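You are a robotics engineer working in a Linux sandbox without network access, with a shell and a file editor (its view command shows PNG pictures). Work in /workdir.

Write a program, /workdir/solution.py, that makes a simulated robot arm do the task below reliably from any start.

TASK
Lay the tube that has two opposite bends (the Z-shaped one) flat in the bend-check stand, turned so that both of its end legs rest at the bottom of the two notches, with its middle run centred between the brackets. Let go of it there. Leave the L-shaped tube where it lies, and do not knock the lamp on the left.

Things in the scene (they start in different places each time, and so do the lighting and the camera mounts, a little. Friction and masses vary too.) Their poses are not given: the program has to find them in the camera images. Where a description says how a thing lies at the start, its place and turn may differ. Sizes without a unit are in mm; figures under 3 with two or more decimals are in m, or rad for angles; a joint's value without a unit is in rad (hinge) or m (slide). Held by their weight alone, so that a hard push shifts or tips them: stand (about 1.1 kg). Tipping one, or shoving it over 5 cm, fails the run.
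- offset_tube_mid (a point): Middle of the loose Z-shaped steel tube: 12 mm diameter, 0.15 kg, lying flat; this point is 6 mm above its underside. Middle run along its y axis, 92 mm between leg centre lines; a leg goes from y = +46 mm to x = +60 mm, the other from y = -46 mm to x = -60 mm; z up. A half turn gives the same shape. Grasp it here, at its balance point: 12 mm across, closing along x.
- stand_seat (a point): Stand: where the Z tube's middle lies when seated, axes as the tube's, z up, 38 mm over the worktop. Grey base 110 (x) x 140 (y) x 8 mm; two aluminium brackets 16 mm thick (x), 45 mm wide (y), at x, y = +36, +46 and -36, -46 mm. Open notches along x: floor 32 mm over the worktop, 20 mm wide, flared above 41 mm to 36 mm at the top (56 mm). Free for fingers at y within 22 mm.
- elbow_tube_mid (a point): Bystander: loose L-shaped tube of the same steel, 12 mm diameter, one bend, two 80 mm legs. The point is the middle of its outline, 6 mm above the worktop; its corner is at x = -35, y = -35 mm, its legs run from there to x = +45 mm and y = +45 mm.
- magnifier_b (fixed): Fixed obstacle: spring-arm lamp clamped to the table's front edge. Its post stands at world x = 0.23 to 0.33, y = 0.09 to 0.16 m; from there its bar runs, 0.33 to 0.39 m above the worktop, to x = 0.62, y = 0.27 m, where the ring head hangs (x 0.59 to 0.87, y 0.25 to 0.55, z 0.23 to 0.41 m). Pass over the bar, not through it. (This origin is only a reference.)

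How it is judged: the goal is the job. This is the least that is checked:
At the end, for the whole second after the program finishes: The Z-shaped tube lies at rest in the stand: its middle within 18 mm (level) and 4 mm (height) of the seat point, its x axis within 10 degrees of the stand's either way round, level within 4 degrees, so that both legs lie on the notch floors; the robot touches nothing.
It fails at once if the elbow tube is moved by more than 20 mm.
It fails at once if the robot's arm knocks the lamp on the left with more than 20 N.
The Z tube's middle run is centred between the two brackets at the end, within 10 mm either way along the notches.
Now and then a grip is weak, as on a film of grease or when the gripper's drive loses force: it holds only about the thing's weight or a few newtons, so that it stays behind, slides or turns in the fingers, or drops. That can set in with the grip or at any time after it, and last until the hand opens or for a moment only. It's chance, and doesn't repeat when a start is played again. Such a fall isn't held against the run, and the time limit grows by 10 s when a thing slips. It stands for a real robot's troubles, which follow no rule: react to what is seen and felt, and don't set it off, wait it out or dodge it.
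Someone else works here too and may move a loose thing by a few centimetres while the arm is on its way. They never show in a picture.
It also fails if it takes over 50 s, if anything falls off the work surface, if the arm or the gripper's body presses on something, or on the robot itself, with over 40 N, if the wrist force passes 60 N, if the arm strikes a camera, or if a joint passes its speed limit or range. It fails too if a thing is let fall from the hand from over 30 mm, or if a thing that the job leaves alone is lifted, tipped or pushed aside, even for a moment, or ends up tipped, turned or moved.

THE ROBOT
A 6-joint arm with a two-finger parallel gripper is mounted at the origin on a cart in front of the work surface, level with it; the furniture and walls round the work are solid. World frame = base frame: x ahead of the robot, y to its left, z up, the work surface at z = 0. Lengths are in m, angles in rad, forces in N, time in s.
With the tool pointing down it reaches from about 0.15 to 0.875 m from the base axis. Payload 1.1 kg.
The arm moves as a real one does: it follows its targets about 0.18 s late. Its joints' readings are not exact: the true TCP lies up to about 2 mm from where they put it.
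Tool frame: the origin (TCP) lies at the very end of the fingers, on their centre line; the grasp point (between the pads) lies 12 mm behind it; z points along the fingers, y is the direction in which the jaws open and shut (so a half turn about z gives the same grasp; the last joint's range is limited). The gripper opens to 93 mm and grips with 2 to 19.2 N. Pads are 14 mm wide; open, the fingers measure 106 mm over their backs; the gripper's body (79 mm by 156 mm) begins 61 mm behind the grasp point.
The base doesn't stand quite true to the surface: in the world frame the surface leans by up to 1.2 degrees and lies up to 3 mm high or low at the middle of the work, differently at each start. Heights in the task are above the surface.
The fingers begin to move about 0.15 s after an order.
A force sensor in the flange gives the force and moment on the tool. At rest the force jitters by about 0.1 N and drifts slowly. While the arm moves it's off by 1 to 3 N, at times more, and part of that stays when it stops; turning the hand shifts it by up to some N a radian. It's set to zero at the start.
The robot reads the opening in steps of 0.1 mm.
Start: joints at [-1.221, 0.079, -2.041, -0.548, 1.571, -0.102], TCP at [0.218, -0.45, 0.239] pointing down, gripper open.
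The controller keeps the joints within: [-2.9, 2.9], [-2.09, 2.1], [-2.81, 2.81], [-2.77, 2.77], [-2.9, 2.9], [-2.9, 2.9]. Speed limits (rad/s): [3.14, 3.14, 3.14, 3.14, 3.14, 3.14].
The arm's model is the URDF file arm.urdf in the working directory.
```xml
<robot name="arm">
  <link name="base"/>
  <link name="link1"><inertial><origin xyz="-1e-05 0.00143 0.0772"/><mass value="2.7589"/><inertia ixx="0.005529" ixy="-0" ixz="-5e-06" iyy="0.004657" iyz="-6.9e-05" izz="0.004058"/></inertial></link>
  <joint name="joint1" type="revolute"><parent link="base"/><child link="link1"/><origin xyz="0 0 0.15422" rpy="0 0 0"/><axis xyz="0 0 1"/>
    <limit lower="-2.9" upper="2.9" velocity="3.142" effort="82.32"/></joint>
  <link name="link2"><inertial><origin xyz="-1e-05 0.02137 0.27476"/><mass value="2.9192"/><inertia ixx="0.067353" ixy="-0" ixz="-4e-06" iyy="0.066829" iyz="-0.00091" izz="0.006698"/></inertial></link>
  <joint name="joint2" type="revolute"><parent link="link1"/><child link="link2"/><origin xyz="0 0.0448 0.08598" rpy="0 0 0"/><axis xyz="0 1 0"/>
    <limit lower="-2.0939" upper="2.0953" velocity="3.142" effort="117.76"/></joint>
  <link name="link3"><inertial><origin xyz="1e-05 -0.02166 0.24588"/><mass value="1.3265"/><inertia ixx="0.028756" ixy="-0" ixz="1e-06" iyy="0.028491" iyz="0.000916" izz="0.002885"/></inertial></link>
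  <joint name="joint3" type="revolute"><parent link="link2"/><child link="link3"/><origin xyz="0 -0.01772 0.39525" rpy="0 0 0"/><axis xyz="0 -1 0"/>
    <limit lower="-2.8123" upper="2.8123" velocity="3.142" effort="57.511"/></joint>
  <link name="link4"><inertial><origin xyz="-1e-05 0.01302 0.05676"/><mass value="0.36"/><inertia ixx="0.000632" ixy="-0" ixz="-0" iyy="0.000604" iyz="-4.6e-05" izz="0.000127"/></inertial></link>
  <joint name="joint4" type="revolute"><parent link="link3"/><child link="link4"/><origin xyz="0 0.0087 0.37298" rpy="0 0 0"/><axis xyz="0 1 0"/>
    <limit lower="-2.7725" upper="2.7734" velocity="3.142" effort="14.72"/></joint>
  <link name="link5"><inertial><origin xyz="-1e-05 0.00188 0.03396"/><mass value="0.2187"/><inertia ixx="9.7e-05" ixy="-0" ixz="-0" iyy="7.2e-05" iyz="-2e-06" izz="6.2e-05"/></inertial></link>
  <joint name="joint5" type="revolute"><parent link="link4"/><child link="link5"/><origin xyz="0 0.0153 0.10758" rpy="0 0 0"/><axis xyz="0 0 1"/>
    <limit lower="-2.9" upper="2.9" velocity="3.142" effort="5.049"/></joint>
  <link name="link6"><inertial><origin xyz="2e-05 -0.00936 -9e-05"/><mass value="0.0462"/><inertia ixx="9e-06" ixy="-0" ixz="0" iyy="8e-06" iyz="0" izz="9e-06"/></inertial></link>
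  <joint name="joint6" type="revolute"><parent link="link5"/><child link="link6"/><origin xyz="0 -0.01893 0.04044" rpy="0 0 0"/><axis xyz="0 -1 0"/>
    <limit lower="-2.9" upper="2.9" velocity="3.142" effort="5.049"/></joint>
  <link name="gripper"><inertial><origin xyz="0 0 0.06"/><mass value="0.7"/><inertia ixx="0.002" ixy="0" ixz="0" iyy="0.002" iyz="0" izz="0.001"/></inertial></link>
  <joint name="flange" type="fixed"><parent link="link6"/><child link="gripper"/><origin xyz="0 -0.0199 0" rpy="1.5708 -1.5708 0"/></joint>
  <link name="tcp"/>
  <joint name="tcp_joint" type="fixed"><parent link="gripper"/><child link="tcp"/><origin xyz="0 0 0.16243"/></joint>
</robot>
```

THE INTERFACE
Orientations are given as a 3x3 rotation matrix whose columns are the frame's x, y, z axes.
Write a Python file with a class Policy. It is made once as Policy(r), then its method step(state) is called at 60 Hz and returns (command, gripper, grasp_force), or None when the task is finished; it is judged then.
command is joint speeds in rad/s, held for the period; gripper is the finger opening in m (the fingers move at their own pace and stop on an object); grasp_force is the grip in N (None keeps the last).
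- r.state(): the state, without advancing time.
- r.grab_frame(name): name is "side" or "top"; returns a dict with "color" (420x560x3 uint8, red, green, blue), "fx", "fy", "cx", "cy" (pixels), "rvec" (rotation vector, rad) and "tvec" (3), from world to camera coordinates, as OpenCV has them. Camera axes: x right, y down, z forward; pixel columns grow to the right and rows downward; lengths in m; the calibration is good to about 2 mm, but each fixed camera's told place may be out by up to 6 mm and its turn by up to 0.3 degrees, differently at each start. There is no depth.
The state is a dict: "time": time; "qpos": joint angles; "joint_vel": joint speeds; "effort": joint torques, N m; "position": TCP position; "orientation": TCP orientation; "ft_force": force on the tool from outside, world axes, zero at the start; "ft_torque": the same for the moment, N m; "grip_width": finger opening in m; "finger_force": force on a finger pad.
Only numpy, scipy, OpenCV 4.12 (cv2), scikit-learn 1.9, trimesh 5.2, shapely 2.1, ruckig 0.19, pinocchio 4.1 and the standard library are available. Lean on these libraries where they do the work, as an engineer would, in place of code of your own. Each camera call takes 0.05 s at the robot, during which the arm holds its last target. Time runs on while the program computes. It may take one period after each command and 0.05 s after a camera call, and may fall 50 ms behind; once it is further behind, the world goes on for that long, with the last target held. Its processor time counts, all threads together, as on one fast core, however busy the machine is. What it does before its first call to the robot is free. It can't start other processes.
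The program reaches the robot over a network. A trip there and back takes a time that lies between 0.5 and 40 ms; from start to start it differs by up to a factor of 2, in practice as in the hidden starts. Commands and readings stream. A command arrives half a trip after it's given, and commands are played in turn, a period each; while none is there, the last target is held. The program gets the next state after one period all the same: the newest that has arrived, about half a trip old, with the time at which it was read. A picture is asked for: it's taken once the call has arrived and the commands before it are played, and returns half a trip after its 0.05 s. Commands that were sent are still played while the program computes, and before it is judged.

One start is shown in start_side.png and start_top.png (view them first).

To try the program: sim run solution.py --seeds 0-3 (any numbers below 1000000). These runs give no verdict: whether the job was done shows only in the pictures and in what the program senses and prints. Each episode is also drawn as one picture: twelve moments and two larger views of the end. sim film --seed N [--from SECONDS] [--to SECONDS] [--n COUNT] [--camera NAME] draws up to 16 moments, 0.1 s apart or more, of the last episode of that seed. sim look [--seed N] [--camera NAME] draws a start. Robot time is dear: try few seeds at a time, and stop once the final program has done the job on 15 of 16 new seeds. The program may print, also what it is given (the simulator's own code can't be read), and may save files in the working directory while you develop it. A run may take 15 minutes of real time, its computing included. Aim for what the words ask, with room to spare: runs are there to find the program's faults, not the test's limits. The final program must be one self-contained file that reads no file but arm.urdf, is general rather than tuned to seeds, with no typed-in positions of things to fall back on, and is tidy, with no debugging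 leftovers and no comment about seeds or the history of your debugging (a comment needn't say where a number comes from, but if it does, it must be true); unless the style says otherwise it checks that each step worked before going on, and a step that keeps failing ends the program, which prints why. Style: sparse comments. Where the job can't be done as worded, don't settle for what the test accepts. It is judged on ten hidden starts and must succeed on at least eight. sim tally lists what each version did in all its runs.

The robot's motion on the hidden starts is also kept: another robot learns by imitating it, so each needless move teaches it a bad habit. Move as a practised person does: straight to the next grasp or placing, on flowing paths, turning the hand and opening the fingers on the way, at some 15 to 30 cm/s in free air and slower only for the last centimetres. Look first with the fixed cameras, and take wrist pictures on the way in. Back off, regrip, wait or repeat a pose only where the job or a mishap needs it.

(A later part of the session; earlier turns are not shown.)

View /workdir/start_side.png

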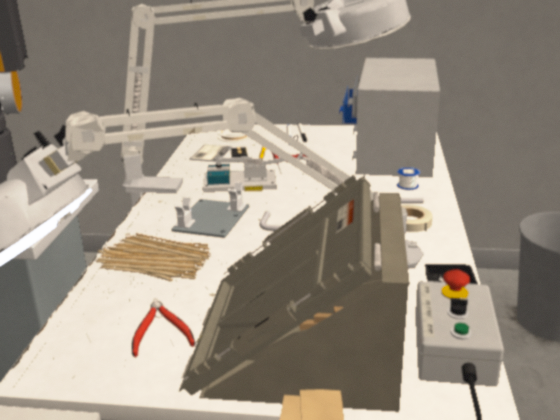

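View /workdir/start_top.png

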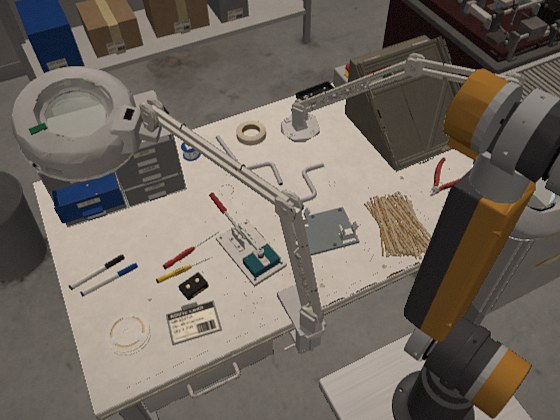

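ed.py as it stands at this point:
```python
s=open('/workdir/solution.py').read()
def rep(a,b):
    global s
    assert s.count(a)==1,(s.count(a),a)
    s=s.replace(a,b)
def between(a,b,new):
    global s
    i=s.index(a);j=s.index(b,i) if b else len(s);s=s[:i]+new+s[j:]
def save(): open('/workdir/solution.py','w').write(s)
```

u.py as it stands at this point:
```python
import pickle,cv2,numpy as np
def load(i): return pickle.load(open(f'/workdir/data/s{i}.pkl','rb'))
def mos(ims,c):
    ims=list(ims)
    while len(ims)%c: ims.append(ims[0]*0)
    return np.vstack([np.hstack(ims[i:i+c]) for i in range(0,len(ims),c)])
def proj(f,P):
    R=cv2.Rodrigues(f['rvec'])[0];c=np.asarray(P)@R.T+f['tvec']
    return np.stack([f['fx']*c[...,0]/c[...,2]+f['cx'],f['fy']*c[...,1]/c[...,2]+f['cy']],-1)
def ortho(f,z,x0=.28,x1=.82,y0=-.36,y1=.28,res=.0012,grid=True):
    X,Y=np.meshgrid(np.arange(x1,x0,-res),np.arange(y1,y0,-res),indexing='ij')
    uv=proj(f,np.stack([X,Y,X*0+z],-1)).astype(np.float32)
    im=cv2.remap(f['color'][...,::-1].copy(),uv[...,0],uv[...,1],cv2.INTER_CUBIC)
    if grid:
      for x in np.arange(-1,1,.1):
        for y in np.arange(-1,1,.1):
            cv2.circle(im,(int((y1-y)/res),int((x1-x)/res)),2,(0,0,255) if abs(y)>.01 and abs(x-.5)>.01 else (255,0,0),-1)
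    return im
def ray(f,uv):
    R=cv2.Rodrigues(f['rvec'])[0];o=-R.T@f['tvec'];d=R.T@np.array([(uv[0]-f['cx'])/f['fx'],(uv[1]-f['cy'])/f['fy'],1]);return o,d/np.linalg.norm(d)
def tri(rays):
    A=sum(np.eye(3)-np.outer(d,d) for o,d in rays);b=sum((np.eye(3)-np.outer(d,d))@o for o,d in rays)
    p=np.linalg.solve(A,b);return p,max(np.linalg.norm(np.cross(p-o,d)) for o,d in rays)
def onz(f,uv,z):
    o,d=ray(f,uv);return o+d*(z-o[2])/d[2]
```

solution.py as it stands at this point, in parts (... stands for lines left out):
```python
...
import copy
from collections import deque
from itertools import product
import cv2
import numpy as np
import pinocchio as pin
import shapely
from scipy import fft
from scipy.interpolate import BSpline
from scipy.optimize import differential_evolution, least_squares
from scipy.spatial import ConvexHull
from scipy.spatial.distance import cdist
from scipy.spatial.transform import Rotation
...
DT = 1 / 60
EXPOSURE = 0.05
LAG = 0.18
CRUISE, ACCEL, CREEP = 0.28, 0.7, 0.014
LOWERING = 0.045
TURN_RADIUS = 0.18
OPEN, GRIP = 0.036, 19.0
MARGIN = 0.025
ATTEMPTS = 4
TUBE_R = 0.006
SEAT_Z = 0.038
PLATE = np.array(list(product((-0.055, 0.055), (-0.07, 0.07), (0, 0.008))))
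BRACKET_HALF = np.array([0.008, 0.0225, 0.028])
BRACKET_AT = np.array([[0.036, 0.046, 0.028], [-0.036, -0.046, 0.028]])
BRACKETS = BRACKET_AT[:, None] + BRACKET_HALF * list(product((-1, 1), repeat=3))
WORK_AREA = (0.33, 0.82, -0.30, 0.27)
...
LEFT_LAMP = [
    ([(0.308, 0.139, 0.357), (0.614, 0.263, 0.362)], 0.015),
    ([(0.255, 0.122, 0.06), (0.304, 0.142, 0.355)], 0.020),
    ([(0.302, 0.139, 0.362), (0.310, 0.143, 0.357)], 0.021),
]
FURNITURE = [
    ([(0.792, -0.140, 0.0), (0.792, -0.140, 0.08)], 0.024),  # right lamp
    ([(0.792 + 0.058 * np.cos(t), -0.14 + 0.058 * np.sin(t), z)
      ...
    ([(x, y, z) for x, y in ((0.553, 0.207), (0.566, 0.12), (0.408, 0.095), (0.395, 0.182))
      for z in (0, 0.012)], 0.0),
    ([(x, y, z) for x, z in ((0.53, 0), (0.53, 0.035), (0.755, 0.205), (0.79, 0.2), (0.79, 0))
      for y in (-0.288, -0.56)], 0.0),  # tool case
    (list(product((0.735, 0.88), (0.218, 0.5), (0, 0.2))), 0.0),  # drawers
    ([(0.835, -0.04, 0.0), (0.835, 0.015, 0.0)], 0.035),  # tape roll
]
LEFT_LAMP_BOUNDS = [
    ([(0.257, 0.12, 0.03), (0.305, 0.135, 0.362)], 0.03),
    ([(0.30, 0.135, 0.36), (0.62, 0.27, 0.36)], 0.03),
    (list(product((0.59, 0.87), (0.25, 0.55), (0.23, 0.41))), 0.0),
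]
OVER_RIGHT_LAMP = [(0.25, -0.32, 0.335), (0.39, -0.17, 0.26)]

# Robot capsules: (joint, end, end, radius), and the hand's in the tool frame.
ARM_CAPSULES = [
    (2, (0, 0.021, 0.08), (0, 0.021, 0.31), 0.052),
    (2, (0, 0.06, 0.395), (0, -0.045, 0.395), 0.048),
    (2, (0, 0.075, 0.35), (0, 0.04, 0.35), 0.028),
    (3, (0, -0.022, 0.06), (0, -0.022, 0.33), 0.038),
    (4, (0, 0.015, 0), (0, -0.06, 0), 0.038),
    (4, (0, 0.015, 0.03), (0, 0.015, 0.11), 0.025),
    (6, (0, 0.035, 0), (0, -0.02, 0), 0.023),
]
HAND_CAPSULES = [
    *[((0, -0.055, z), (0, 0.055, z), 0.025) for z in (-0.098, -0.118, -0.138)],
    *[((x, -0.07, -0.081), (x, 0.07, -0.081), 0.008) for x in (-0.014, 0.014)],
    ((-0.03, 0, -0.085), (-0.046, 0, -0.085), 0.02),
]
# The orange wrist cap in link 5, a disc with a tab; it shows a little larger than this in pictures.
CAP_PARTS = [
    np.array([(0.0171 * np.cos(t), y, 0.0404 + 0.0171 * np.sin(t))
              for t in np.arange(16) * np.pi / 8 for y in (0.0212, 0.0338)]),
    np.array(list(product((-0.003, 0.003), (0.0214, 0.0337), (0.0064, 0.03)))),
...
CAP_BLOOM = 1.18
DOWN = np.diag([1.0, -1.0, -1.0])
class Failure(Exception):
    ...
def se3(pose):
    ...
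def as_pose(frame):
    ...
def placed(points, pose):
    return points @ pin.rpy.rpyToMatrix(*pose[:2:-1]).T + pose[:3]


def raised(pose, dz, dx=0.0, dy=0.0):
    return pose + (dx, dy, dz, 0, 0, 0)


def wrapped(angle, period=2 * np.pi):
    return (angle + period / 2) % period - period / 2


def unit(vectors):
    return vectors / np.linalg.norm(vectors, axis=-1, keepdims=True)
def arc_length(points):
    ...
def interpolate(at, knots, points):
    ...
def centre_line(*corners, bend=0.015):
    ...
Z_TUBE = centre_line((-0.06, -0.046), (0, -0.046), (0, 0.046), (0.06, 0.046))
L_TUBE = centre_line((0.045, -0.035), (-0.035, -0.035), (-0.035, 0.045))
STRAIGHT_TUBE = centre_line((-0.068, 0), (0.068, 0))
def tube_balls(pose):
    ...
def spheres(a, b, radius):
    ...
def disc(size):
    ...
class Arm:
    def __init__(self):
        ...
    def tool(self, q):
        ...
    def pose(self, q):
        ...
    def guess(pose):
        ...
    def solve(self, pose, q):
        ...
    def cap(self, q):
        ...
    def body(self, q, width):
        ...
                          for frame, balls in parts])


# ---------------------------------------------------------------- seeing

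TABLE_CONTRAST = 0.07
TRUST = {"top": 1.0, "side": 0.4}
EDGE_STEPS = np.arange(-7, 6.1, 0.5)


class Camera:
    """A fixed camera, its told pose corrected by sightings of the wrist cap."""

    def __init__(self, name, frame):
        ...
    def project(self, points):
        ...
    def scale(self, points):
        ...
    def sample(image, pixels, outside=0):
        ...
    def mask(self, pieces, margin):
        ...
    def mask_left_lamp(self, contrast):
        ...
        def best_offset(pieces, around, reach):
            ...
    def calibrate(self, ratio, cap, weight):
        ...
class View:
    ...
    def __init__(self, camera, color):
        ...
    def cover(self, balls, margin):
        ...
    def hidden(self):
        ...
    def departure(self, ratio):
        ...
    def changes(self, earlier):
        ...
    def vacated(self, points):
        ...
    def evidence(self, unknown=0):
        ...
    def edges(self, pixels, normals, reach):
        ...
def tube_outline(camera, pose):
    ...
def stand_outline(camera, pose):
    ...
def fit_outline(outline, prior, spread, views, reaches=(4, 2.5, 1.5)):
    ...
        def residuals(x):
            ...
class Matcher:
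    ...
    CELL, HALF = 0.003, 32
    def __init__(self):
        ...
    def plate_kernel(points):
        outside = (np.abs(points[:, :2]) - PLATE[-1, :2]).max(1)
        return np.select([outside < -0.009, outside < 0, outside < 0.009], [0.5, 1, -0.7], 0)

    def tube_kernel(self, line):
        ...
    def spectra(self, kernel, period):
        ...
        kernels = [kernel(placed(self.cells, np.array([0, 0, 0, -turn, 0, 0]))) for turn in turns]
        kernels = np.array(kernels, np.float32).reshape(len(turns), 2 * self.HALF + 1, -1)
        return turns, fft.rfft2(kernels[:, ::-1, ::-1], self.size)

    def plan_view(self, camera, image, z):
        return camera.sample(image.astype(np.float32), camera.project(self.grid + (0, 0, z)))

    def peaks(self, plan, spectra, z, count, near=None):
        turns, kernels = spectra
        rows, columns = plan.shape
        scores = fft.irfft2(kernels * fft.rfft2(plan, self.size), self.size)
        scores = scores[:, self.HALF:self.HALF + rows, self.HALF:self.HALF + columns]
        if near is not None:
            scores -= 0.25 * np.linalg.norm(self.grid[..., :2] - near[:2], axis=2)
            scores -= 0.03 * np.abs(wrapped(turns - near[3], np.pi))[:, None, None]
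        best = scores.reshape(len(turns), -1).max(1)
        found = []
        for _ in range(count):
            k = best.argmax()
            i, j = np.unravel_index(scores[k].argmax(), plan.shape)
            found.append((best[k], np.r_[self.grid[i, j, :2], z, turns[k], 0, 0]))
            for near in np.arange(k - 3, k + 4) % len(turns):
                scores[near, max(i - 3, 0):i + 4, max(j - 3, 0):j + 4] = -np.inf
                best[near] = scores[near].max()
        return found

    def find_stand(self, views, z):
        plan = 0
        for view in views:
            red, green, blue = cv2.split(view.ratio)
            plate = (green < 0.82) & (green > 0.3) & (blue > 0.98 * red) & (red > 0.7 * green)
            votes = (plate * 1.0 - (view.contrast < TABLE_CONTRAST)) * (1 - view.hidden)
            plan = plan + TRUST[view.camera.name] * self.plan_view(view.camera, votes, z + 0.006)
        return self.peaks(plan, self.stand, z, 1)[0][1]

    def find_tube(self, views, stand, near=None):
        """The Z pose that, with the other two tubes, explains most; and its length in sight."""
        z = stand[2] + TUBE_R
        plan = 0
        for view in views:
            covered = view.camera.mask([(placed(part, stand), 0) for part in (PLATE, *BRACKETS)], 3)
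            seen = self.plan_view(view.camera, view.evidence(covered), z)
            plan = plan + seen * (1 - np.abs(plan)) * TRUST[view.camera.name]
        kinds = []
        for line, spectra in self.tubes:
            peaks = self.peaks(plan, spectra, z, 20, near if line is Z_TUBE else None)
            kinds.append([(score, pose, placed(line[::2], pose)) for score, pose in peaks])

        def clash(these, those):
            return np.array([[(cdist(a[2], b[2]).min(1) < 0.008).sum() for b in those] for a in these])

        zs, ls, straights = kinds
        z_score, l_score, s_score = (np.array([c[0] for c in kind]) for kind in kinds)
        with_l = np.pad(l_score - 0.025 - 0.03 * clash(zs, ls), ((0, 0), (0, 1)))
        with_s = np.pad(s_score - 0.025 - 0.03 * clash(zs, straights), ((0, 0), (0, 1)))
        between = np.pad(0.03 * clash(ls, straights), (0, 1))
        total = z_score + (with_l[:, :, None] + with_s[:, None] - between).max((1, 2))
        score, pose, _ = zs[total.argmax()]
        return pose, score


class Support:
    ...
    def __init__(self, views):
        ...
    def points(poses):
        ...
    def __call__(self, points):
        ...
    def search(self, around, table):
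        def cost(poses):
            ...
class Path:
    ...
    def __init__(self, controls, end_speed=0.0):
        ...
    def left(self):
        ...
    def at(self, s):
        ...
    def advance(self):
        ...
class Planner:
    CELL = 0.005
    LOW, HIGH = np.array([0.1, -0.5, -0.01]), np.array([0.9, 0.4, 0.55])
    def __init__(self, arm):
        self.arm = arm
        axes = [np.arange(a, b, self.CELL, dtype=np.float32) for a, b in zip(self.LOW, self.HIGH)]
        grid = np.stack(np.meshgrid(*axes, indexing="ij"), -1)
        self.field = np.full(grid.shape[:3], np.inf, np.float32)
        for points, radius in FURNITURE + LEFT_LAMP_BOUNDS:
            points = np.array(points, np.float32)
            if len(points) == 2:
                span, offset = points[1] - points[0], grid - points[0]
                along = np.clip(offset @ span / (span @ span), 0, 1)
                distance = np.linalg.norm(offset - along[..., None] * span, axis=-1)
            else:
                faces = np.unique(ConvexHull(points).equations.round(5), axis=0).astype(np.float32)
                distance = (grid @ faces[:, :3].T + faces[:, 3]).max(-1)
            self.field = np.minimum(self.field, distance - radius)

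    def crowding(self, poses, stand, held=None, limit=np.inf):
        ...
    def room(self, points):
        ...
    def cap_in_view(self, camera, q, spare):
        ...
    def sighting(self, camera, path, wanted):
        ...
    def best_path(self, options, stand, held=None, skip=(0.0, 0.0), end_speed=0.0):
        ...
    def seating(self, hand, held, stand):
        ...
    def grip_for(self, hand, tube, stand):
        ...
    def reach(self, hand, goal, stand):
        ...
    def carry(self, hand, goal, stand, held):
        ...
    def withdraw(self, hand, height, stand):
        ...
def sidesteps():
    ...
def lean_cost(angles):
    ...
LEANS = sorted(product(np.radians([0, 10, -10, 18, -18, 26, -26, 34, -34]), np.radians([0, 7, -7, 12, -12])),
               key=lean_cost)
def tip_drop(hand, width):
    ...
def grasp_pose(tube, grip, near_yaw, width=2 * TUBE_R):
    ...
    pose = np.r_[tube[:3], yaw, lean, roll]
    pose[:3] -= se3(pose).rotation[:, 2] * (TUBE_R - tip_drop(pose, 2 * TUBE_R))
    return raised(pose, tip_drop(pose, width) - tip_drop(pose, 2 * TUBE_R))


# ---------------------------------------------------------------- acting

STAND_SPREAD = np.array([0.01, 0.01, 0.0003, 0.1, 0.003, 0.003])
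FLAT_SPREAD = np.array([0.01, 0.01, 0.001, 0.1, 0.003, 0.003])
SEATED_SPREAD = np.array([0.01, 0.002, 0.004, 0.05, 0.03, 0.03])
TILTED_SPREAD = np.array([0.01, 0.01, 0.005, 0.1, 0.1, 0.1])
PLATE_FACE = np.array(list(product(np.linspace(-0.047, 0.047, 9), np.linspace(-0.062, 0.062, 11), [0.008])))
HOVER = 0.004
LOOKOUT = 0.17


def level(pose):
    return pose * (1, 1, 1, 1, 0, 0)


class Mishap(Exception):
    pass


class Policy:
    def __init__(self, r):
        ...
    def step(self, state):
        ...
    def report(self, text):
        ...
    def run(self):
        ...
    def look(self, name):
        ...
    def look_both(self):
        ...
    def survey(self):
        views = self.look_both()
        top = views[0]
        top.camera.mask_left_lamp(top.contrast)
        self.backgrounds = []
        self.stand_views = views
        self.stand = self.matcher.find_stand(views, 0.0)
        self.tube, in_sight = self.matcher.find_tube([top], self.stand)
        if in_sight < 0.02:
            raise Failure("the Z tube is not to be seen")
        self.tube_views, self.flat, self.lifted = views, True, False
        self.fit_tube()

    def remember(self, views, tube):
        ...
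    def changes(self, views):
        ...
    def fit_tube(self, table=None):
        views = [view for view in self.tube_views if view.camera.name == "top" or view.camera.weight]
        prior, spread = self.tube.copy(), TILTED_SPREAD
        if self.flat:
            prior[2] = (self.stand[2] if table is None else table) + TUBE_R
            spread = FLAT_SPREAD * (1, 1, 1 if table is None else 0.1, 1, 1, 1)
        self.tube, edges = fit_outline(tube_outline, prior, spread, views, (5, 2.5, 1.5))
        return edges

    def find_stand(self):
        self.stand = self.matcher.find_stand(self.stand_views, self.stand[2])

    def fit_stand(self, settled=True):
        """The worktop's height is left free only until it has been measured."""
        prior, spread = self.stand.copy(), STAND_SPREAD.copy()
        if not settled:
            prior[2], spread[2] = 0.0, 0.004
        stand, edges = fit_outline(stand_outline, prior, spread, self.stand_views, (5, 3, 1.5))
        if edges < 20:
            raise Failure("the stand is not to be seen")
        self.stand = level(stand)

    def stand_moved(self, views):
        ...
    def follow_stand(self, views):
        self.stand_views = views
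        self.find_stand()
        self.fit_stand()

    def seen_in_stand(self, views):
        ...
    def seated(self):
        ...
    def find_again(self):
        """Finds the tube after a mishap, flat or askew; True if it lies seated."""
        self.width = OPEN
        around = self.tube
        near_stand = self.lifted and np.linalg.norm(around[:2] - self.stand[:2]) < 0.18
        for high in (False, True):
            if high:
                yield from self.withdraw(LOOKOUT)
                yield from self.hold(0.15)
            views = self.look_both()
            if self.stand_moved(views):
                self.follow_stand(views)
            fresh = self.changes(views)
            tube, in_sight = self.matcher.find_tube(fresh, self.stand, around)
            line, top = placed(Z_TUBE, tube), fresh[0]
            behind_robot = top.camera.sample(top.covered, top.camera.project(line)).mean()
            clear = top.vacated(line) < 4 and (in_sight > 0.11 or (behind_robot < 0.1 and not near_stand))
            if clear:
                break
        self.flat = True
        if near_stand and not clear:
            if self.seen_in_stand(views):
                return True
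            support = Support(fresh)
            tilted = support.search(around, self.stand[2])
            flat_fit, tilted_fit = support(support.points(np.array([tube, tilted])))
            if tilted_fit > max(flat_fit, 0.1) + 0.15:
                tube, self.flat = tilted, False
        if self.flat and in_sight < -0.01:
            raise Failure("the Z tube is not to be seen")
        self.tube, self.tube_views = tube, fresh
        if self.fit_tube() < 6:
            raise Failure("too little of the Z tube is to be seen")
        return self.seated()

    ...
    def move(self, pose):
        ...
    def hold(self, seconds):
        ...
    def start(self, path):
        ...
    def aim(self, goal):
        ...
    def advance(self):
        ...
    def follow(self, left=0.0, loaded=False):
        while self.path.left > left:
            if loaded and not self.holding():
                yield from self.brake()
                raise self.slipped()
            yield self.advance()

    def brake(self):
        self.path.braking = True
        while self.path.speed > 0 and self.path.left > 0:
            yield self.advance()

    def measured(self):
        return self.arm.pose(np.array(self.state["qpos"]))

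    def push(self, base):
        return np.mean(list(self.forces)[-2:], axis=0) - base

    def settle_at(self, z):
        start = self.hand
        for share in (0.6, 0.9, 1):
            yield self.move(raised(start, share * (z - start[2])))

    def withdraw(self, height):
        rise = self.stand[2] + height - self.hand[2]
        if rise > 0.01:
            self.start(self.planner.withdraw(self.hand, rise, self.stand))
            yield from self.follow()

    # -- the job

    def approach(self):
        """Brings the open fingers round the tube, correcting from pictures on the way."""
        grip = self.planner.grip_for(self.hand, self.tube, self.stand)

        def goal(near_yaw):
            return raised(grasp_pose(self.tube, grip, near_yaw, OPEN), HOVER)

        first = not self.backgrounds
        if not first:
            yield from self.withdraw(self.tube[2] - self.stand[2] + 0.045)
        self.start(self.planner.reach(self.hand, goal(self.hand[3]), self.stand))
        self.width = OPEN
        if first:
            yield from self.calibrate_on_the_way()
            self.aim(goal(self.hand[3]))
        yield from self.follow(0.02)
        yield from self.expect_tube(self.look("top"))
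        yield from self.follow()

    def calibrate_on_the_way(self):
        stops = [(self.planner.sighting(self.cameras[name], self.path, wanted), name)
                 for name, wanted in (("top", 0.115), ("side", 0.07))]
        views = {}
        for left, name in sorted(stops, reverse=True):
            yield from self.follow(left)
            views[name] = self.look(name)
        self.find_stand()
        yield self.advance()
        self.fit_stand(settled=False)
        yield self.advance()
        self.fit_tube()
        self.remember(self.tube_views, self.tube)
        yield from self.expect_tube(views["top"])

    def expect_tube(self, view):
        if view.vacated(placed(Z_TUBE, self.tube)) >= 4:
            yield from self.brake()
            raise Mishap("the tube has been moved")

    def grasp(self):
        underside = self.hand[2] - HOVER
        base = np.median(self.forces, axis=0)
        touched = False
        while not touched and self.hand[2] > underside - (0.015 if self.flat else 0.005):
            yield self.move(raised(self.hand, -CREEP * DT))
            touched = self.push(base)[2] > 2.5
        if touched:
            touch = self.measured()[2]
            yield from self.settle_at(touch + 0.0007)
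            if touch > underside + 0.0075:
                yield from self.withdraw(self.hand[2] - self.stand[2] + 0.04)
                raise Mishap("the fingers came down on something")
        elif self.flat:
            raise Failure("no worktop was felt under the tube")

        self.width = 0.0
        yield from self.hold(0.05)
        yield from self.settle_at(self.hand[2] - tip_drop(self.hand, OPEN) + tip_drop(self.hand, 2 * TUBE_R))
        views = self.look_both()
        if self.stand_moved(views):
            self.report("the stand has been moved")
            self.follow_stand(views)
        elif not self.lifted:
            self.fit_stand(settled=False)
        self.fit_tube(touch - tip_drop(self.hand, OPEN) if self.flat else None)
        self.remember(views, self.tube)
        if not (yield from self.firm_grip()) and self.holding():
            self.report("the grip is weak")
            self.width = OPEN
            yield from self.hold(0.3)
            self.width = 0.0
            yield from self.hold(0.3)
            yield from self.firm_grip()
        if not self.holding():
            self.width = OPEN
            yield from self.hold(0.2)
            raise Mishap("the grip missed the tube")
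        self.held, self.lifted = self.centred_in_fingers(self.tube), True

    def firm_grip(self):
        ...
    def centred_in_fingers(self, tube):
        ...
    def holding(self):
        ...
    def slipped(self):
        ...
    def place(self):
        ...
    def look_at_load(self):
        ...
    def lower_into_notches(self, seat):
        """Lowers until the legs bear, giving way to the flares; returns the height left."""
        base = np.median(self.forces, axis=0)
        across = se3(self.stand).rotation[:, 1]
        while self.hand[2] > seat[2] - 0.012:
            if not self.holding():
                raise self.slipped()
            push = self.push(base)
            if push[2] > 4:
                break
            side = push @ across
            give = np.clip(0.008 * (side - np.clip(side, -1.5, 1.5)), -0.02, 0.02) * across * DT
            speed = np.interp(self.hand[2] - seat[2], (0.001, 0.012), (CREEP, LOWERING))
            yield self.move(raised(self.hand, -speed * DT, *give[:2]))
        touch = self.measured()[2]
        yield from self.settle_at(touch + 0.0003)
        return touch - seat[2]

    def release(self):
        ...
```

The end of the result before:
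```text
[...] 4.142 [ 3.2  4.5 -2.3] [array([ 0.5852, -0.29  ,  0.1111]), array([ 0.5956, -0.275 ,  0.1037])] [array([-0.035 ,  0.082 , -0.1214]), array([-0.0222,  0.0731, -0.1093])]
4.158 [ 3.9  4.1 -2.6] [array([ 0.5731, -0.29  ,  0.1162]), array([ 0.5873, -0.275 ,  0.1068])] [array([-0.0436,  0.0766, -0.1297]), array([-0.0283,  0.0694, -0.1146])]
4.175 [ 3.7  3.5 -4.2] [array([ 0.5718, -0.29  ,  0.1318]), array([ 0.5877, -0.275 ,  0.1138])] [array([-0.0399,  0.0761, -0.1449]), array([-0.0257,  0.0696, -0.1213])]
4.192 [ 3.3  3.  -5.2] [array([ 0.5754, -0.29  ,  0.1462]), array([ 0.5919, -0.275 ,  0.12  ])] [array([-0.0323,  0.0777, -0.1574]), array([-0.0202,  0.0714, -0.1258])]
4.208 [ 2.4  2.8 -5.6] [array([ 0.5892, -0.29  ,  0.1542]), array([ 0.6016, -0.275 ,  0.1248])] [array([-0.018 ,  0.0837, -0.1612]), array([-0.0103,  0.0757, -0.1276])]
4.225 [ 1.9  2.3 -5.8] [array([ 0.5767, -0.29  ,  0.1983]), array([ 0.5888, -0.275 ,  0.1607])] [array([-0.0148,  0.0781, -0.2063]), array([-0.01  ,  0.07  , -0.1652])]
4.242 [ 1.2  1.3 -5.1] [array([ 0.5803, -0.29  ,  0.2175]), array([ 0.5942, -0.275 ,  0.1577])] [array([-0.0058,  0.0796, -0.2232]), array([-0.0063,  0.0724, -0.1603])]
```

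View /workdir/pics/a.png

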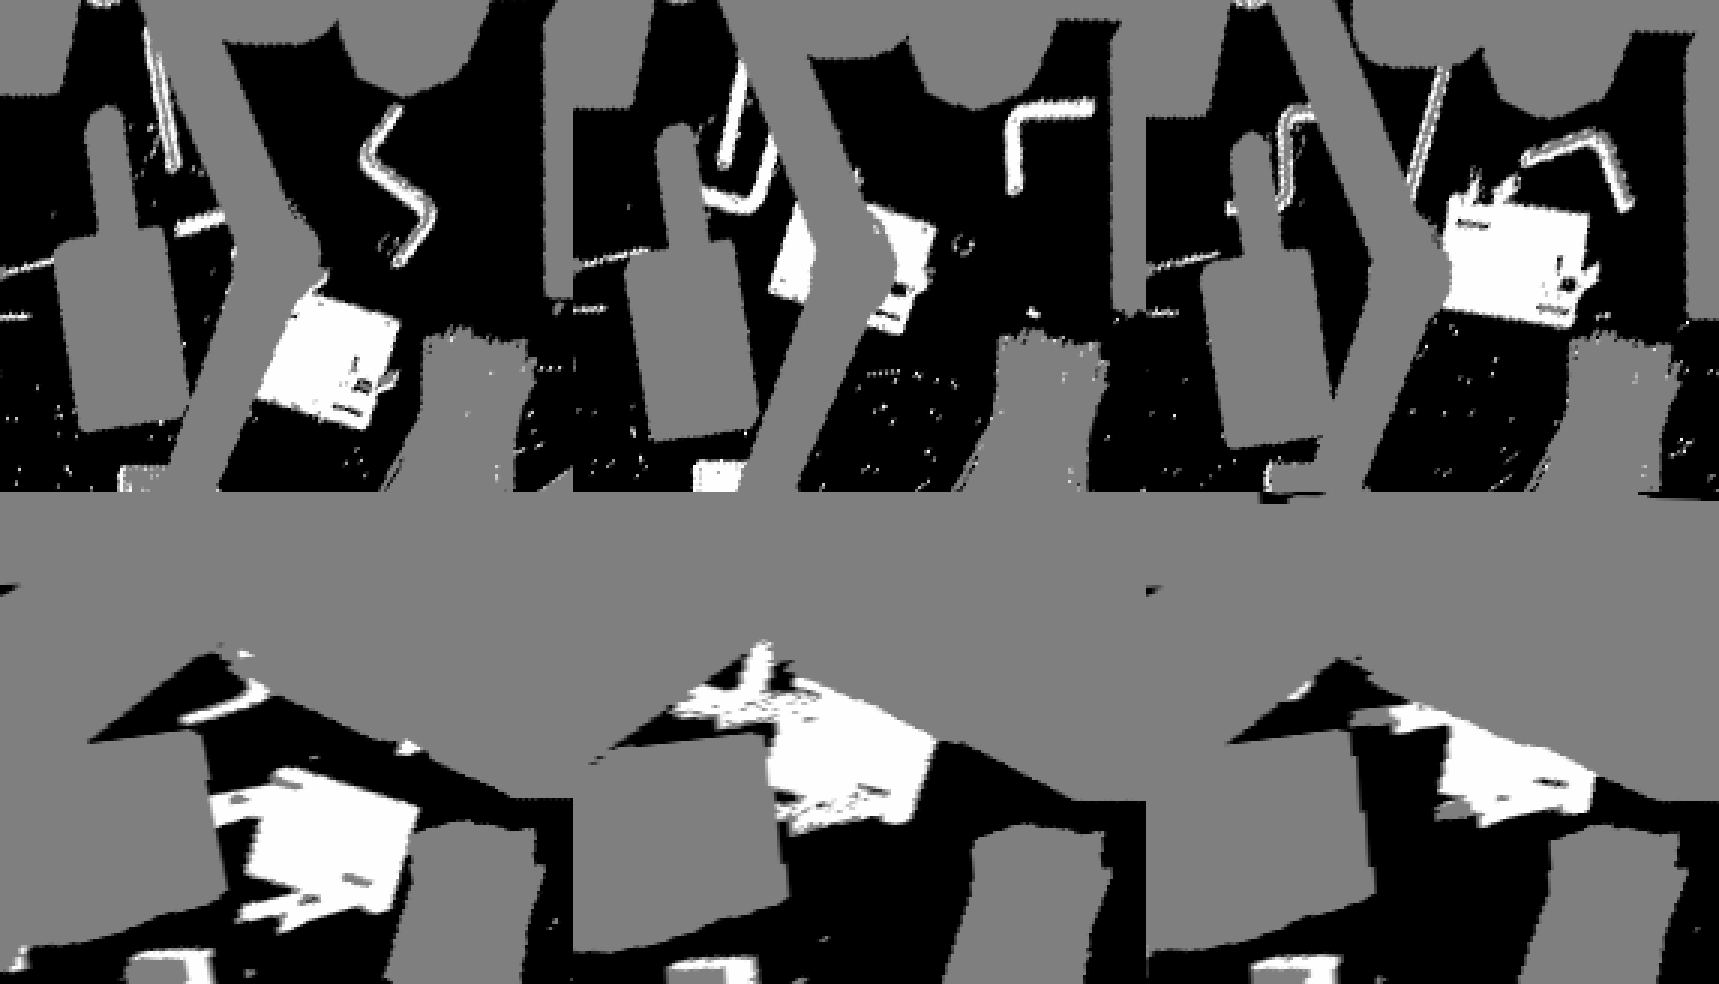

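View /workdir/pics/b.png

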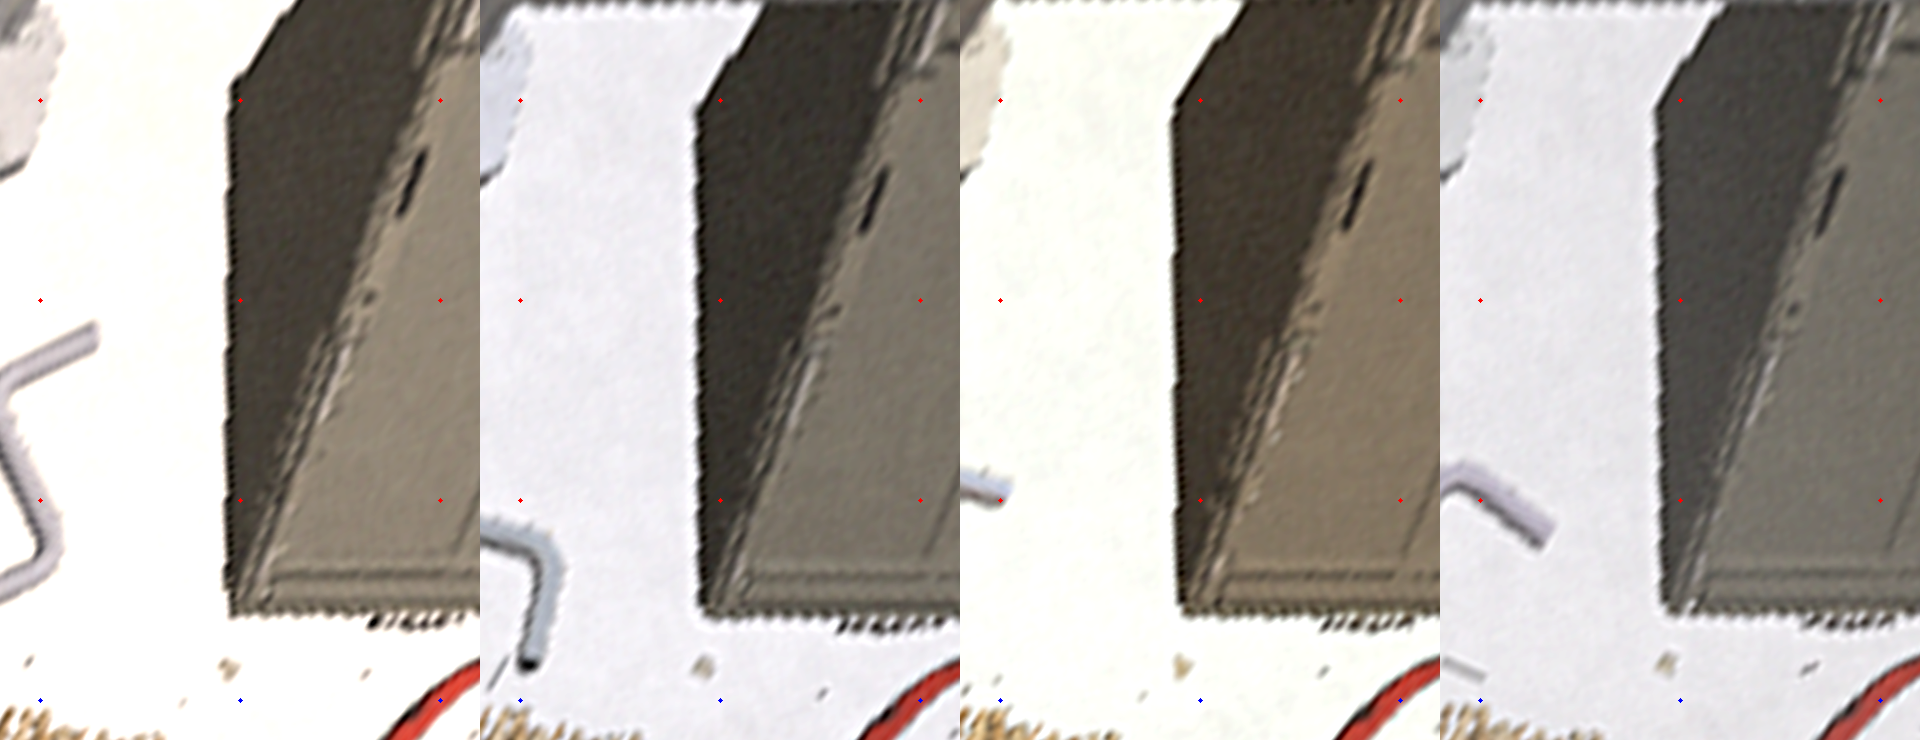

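```bash
cd /workdir; python - <<'E'
from ed import *
rep("LEFT_LAMP_BOUNDS = [\n","# Kept clear of as well: the whole of the left lamp, and the tool case's overhanging lid.\nKEEP_OUT = [\n")
rep('''(0.23, 0.41))), 0.0),
''','''(0.23, 0.41))), 0.0),
    ([(x, y, z) for x, z in ((0.52, 0), (0.52, 0.065), (0.72, 0.215), (0.8, 0.215), (0.8, 0))
      for y in (-0.274, -0.56)], 0.0),
''')
rep("FURNITURE + LEFT_LAMP_BOUNDS","FURNITURE + KEEP_OUT")
rep('''    ((-0.03, 0, -0.085)''','''    *[((x, y, -0.095), (x, y, -0.15), 0.009) for x in (-0.013, 0.013) for y in (-0.07, 0.07)],
    ((-0.03, 0, -0.085)''')
rep("def peaks(self, plan, spectra, z, count, near=None):","def peaks(self, plan, spectra, z, count, apart=3, near=None):")
rep('''            for near in np.arange(k - 3, k + 4) % len(turns):
                scores[near, max(i - 3, 0):i + 4, max(j - 3, 0):j + 4] = -np.inf
                best[near] = scores[near].max()
''','''            for turn in np.arange(k - apart, k + apart + 1) % len(turns):
                scores[turn, max(i - apart, 0):i + apart + 1, max(j - apart, 0):j + apart + 1] = -np.inf
                best[turn] = scores[turn].max()
''')
rep("z, 20, near if line","z, 20, near=near if line")
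between("    def find_stand(self, views, z):","    def find_tube",'''    def find_stand(self, views, z):
        plan = 0
        for view in views:
            red, green, blue = cv2.split(view.ratio)
            plate = (green < 0.82) & (green > 0.3) & (blue > 0.98 * red) & (red > 0.7 * green)
            votes = (plate - np.float32(3) * (view.contrast < TABLE_CONTRAST)) * (1 - view.hidden)
            trust = 1 if view.camera.weight else TRUST[view.camera.name]
            plan = plan + trust * self.plan_view(view.camera, votes, z + 0.006)
        fits = [fit_outline(stand_outline, pose, STAND_SPREAD, views, (5, 2.5))
                for _, pose in self.peaks(plan, self.stand, z, 2, apart=9)]
        return level(max(fits, key=lambda fit: fit[1])[0])

''')
rep("[0.5, 1, -0.7]","[0.7, 1, -0.4]")
between("STAND_SPREAD = np","PLATE_FACE =","")
rep('''EDGE_STEPS =''','''STAND_SPREAD = np.array([0.01, 0.01, 0.004, 0.1, 0.003, 0.003])
FLAT_SPREAD = np.array([0.01, 0.01, 0.001, 0.1, 0.003, 0.003])
SEATED_SPREAD = np.array([0.01, 0.002, 0.004, 0.05, 0.03, 0.03])
TILTED_SPREAD = np.array([0.01, 0.01, 0.005, 0.1, 0.1, 0.1])
EDGE_STEPS =''')
rep('''def level(pose):
    return pose * (1, 1, 1, 1, 0, 0)


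''','')
rep('''def wrapped(''','''def level(pose):
    return pose * (1, 1, 1, 1, 0, 0)


def wrapped(''')
rep('''        if not settled:
            prior[2], spread[2] = 0.0, 0.004
''','''        if settled:
            spread[2] = 0.0003
''')
rep("prior, spread = self.stand.copy(), STAND_SPREAD.copy()","spread = STAND_SPREAD.copy()")
rep("fit_outline(stand_outline, prior, spread, self.stand_views, (5, 3, 1.5))","fit_outline(stand_outline, self.stand, spread, self.stand_views)")
between("    def find_stand(self):","    def fit_stand","")
rep('''        self.find_stand()
        self.fit_stand()
''','''        self.stand = self.matcher.find_stand(views, self.stand[2])
        self.fit_stand()
''')
rep('''        self.find_stand()
        yield self.advance()
''','''        yield self.advance()
        self.stand = self.matcher.find_stand(self.stand_views, 0.0)
        yield self.advance()
''')
rep("self.stand = self.matcher.find_stand(views, 0.0)","self.stand = self.matcher.find_stand(views, 0.0) * (1, 1, 0, 1, 0, 0)")
rep('''            spread = FLAT_SPREAD * (1, 1, 1 if table is None else 0.1, 1, 1, 1)
        self.tube, edges = fit_outline(tube_outline, prior, spread, views, (5, 2.5, 1.5))
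''','''            spread = FLAT_SPREAD
        self.tube, edges = fit_outline(tube_outline, prior, spread, views, (5, 2.5, 1.5))
        if table is not None:
            self.tube[2] = prior[2]
''')
between("    def settle_at","    def withdraw(self, height)",'''    def glide(self, pose, ticks):
        start = self.hand
        for share in np.sin(np.linspace(0, np.pi / 2, ticks + 1)[1:]):
            yield self.move(start + share * (pose - start))

    def feel_down(self, floor):
        """Creeps down as far as the floor; returns the TCP's height at a touch, if any."""
        base = np.median(self.forces, axis=0)
        while self.hand[2] > floor:
            yield self.move(raised(self.hand, -CREEP * DT))
            if self.push(base)[2] > 2.5:
                return (yield from self.ease_off())
        return None

    def ease_off(self):
        touch = self.measured()[2]
        yield from self.glide(raised(self.hand, touch + 0.0004 - self.hand[2]), 3)
        return touch

''')
rep('''        touch = self.measured()[2]
        yield from self.settle_at(touch + 0.0003)
        return touch - seat[2]''','''        return (yield from self.ease_off()) - seat[2]''')
between("    def approach(self):","        if first:\n",'''    def grasp_goal(self):
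        return grasp_pose(self.tube, self.grip, self.hand[3], OPEN)

    def approach(self):
        """Brings the open fingers round the tube, correcting from pictures on the way."""
        self.grip = self.planner.grip_for(self.hand, self.tube, self.stand)
        first = not self.backgrounds
        if not first:
            yield from self.withdraw(self.tube[2] - self.stand[2] + 0.045)
        self.start(self.planner.reach(self.hand, raised(self.grasp_goal(), HOVER), self.stand))
        self.width = OPEN
''')
rep('''            self.aim(goal(self.hand[3]))
''','''            goal = raised(self.grasp_goal(), HOVER)
            if self.planner.crowding([goal, raised(goal, 0.02)], self.stand) > 0.9:
                yield from self.brake()
                return (yield from self.approach())
            self.aim(goal)
''')
between("    def grasp(self):","        views = self.look_both()\n        if self.stand_moved(views):\n            self.report",'''    def grasp(self):
        underside = self.hand[2] - HOVER
        touch = yield from self.feel_down(underside - (0.015 if self.flat else 0.005))
        if touch is not None and touch > underside + 0.009:
            yield from self.withdraw(self.hand[2] - self.stand[2] + 0.04)
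            raise Mishap("the fingers came down on something")
        if self.flat:
            if touch is None:
                raise Failure("no worktop was felt under the tube")
            self.fit_tube(touch - tip_drop(self.hand, OPEN))
            shift = (self.grasp_goal() - self.hand)[:2]
            yield from self.glide(raised(self.hand, 0, *shift), 1 + int(np.linalg.norm(shift) / (0.03 * DT)))
            if abs(self.hand[5]) > 0.01:
                # A hand that leans sideways can go deeper once its fingers are nearly shut.
                self.width = 0.016
                yield from self.hold(0.35)
                yield from self.feel_down(self.hand[2] - 0.008)

        self.width = 0.0
        yield from self.hold(2 * DT)
''')
rep('''        self.fit_tube(touch - tip_drop(self.hand, OPEN) if self.flat else None)
''','')
save()
E
cat > stest.py <<'E'
from u import *
import solution as S,time
np.set_printoptions(precision=4,suppress=True,linewidth=150)
M=S.Matcher();fo=S.fit_outline;log=[]
def f(*a,**k):
    r=fo(*a,**k);log.append(r[1]);return r
S.fit_outline=f
rng=np.random.default_rng(0)
for i in range(32):
    d=load(i);V=[]
    for n in('top','side'):
        c=S.Camera(n,d[n]);v=S.View(c,d[n]['color']);V.append(v)
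        if n=='top':c.mask_left_lamp(v.contrast)
    log.clear();t=time.process_time();p=M.find_stand(V,0);t=time.process_time()-t
    for v in V:v.camera.weight=1
    p2=M.find_stand(V,0);print(i,p[:4],p2[:4],log,'%.3f'%t)
E
export OMP_NUM_THREADS=1; python stest.py; python off.py 2 30 14 28 13 23 9 22 11 5| grep -v '^  '
```

```text
0 [ 0.5637 -0.0086  0.0035  2.8177] [ 0.5637 -0.0086  0.0035  2.8177] [55, 17, 55, 14] 0.393
1 [ 0.5104 -0.0429 -0.0068 -0.0247] [ 0.5104 -0.0426 -0.007  -0.0226] [76, 16, 79, 13] 0.087
2 [ 0.5351 -0.0838 -0.0004  2.8824] [ 0.5351 -0.0838 -0.0004  2.8824] [66, 28, 66, 15] 0.075
3 [ 0.497  -0.0144 -0.0072  0.0601] [ 0.497  -0.0144 -0.0072  0.0611] [82, 23, 85, 24] 0.081
4 [ 0.4324 -0.0047  0.0002  2.854 ] [ 0.4325 -0.0045  0.0002  2.8532] [81, 13, 81, 19] 0.074
5 [ 0.4468 -0.0052  0.0002  3.0107] [ 0.4468 -0.0052  0.0002  3.0107] [79, 14, 79, 21] 0.078
6 [ 0.4666 -0.0129  0.0046 -0.088 ] [ 0.4666 -0.0132  0.0047  3.0517] [71, 16, 72, 67] 0.073
7 [ 0.5153 -0.0361  0.0012  3.0141] [ 0.5153 -0.036   0.0011  3.0123] [70, 18, 71, 16] 0.076
8 [ 0.4306 -0.0255  0.0008  0.186 ] [ 0.4306 -0.0255  0.0008  0.186 ] [97, 59, 97, 59] 0.081
9 [ 0.5444 -0.0243  0.0021  0.2941] [ 0.5444 -0.0243  0.0021  0.2941] [46, 32, 46, 33] 0.073
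10 [ 0.4409 -0.0367  0.0062  2.91  ] [ 0.4409 -0.0369  0.0062  2.9097] [74, 75, 74, 77] 0.081
11 [ 0.4626 -0.0409 -0.0037  2.821 ] [ 0.4624 -0.0415 -0.0036  2.8169] [75, 13, 74, 24] 0.084
12 [0.4291 0.0034 0.0011 0.2752] [0.4291 0.0034 0.0011 0.2752] [91, 48, 91, 48] 0.089
13 [ 0.5737 -0.0941 -0.0004  2.9751] [ 0.5737 -0.0941 -0.0004  2.9751] [54, 18, 54, 18] 0.085
14 [ 0.4706 -0.0562  0.0066  0.2388] [ 0.4709 -0.0588  0.0081  0.244 ] [62, 71, 73, 56] 0.106
15 [ 0.4558  0.0065 -0.0047  2.8627] [ 0.4559  0.0065 -0.0047  2.8608] [75, 13, 76, 22] 0.084
16 [ 0.4655 -0.0081  0.0011  3.0276] [ 0.4655 -0.0082  0.0011  3.0262] [65, 45, 65, 18] 0.083
17 [ 0.4317 -0.0267 -0.005   3.0696] [ 0.4317 -0.0268 -0.005  -0.0698] [93, 10, 91, 14] 0.092
18 [ 0.4242 -0.0145  0.0019  2.8721] [ 0.4242 -0.0145  0.002   2.8721] [89, 56, 89, 52] 0.080
19 [ 0.4405  0.0191 -0.0038  2.8917] [ 0.4405  0.0191 -0.0038  2.8917] [66, 12, 66, 12] 0.079
20 [ 0.4497 -0.0163 -0.0018  0.0386] [ 0.4497 -0.0163 -0.0018  0.0383] [88, 22, 88, 19] 0.080
21 [ 0.4521 -0.0084  0.0069  2.885 ] [ 0.4512 -0.0134  0.0081  2.8693] [68, 16, 74, 15] 0.057
22 [ 0.4529 -0.0055  0.0054  0.083 ] [ 0.4528 -0.0054  0.0054  0.0829] [64, 42, 64, 42] 0.060
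23 [ 0.5613 -0.0741  0.0063  0.0704] [ 0.5614 -0.0743  0.0062  0.0548] [49, 56, 49, 51] 0.061
24 [ 0.514  -0.0553 -0.0095  0.0269] [ 0.514  -0.0554 -0.0095  0.0257] [79, 32, 79, 12] 0.059
25 [ 0.4645 -0.0164 -0.0024 -0.0872] [ 0.4645 -0.0161 -0.0026  3.0533] [78, 16, 82, 15] 0.057
26 [ 0.4912  0.0111 -0.0066  0.1421] [ 0.4916  0.0112 -0.0067  0.133 ] [57, 19, 71, 59] 0.053
27 [ 0.4455 -0.0113  0.002   2.8497] [ 0.4455 -0.0113  0.002   2.8497] [72, 13, 72, 13] 0.055
28 [ 0.4514  0.0157 -0.0008  2.8606] [ 0.4516  0.0156 -0.0007  2.8572] [64, 16, 65, 22] 0.055
29 [ 0.4946 -0.0032  0.0016 -0.0098] [ 0.4947 -0.0032  0.0016 -0.0099] [70, 18, 69, 13] 0.055
30 [ 0.4142 -0.0053 -0.0019  0.0644] [ 0.4177 -0.0064 -0.0024  0.1463] [59, 40, 50, 15] 0.054
31 [ 0.4898 -0.0186 -0.0012  0.0848] [ 0.4904 -0.0357  0.0064  0.0301] [39, 18, 60, 22] 0.058
init 19.92701292037964
2 [0.6592 0.1849 0.006  0.1853] [ 0.5351 -0.0838 -0.      2.8824] lean 26 0 yaw -1.4>-1.8 sight 0.154 gap 7 13 -6 9 t 1.63 0.19 0.10
30 [ 0.651  -0.2006  0.006   1.7191] [ 0.4142 -0.0053 -0.      0.0644] lean -18 -12 yaw 0.1>1.6 sight 0.193 gap 6 18 6 6 t 1.20 0.21 0.10
14 [ 0.6098 -0.1764  0.006   2.0195] [ 0.4706 -0.0562  0.      0.2388] lean -10 -12 yaw 0.4>1.8 sight 0.195 gap 25 25 25 13 t 0.65 0.12 0.03
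28 [0.6908 0.1558 0.006  2.8046] [ 0.4514  0.0157 -0.      2.8606] lean 0 7 yaw 1.2>1.3 sight 0.164 gap 17 25 20 11 t 0.29 0.06 0.05
13 [0.6742 0.1326 0.006  1.6242] [ 0.5737 -0.0941 -0.      2.9751] lean 0 0 yaw 0.1>1.4 sight 0.122 gap 16 25 23 10 t 0.31 0.02 0.10
23 [ 0.6962 -0.1104  0.006   0.3037] [ 0.5613 -0.0741  0.      0.0704] lean -10 0 yaw -1.3>-1.5 sight 0.193 gap 23 25 23 10 t 0.42 0.04 0.02
9 [ 0.5894 -0.17    0.006   2.9192] [ 0.5444 -0.0243  0.      0.2941] lean -10 0 yaw -1.8>-1.3 sight 0.194 gap 25 25 24 8 t 0.30 0.03 0.01
22 [ 0.6154 -0.1714  0.006   1.3552] [ 0.4529 -0.0055  0.      0.083 ] lean -10 0 yaw -0.2>-1.5 sight 0.194 gap 25 25 24 13 t 0.30 0.02 0.01
11 [ 0.6241 -0.1247  0.006   2.4945] [ 0.4626 -0.0409 -0.      2.821 ] lean 0 0 yaw -2.2>-1.9 sight 0.191 gap 22 25 22 11 t 0.32 0.04 0.01
5 [ 0.6413 -0.1529  0.006   0.849 ] [ 0.4468 -0.0052  0.      3.0107] lean 0 0 yaw -0.7>-1.7 sight 0.191 gap 25 25 25 16 t 0.30 0.02 0.01
```

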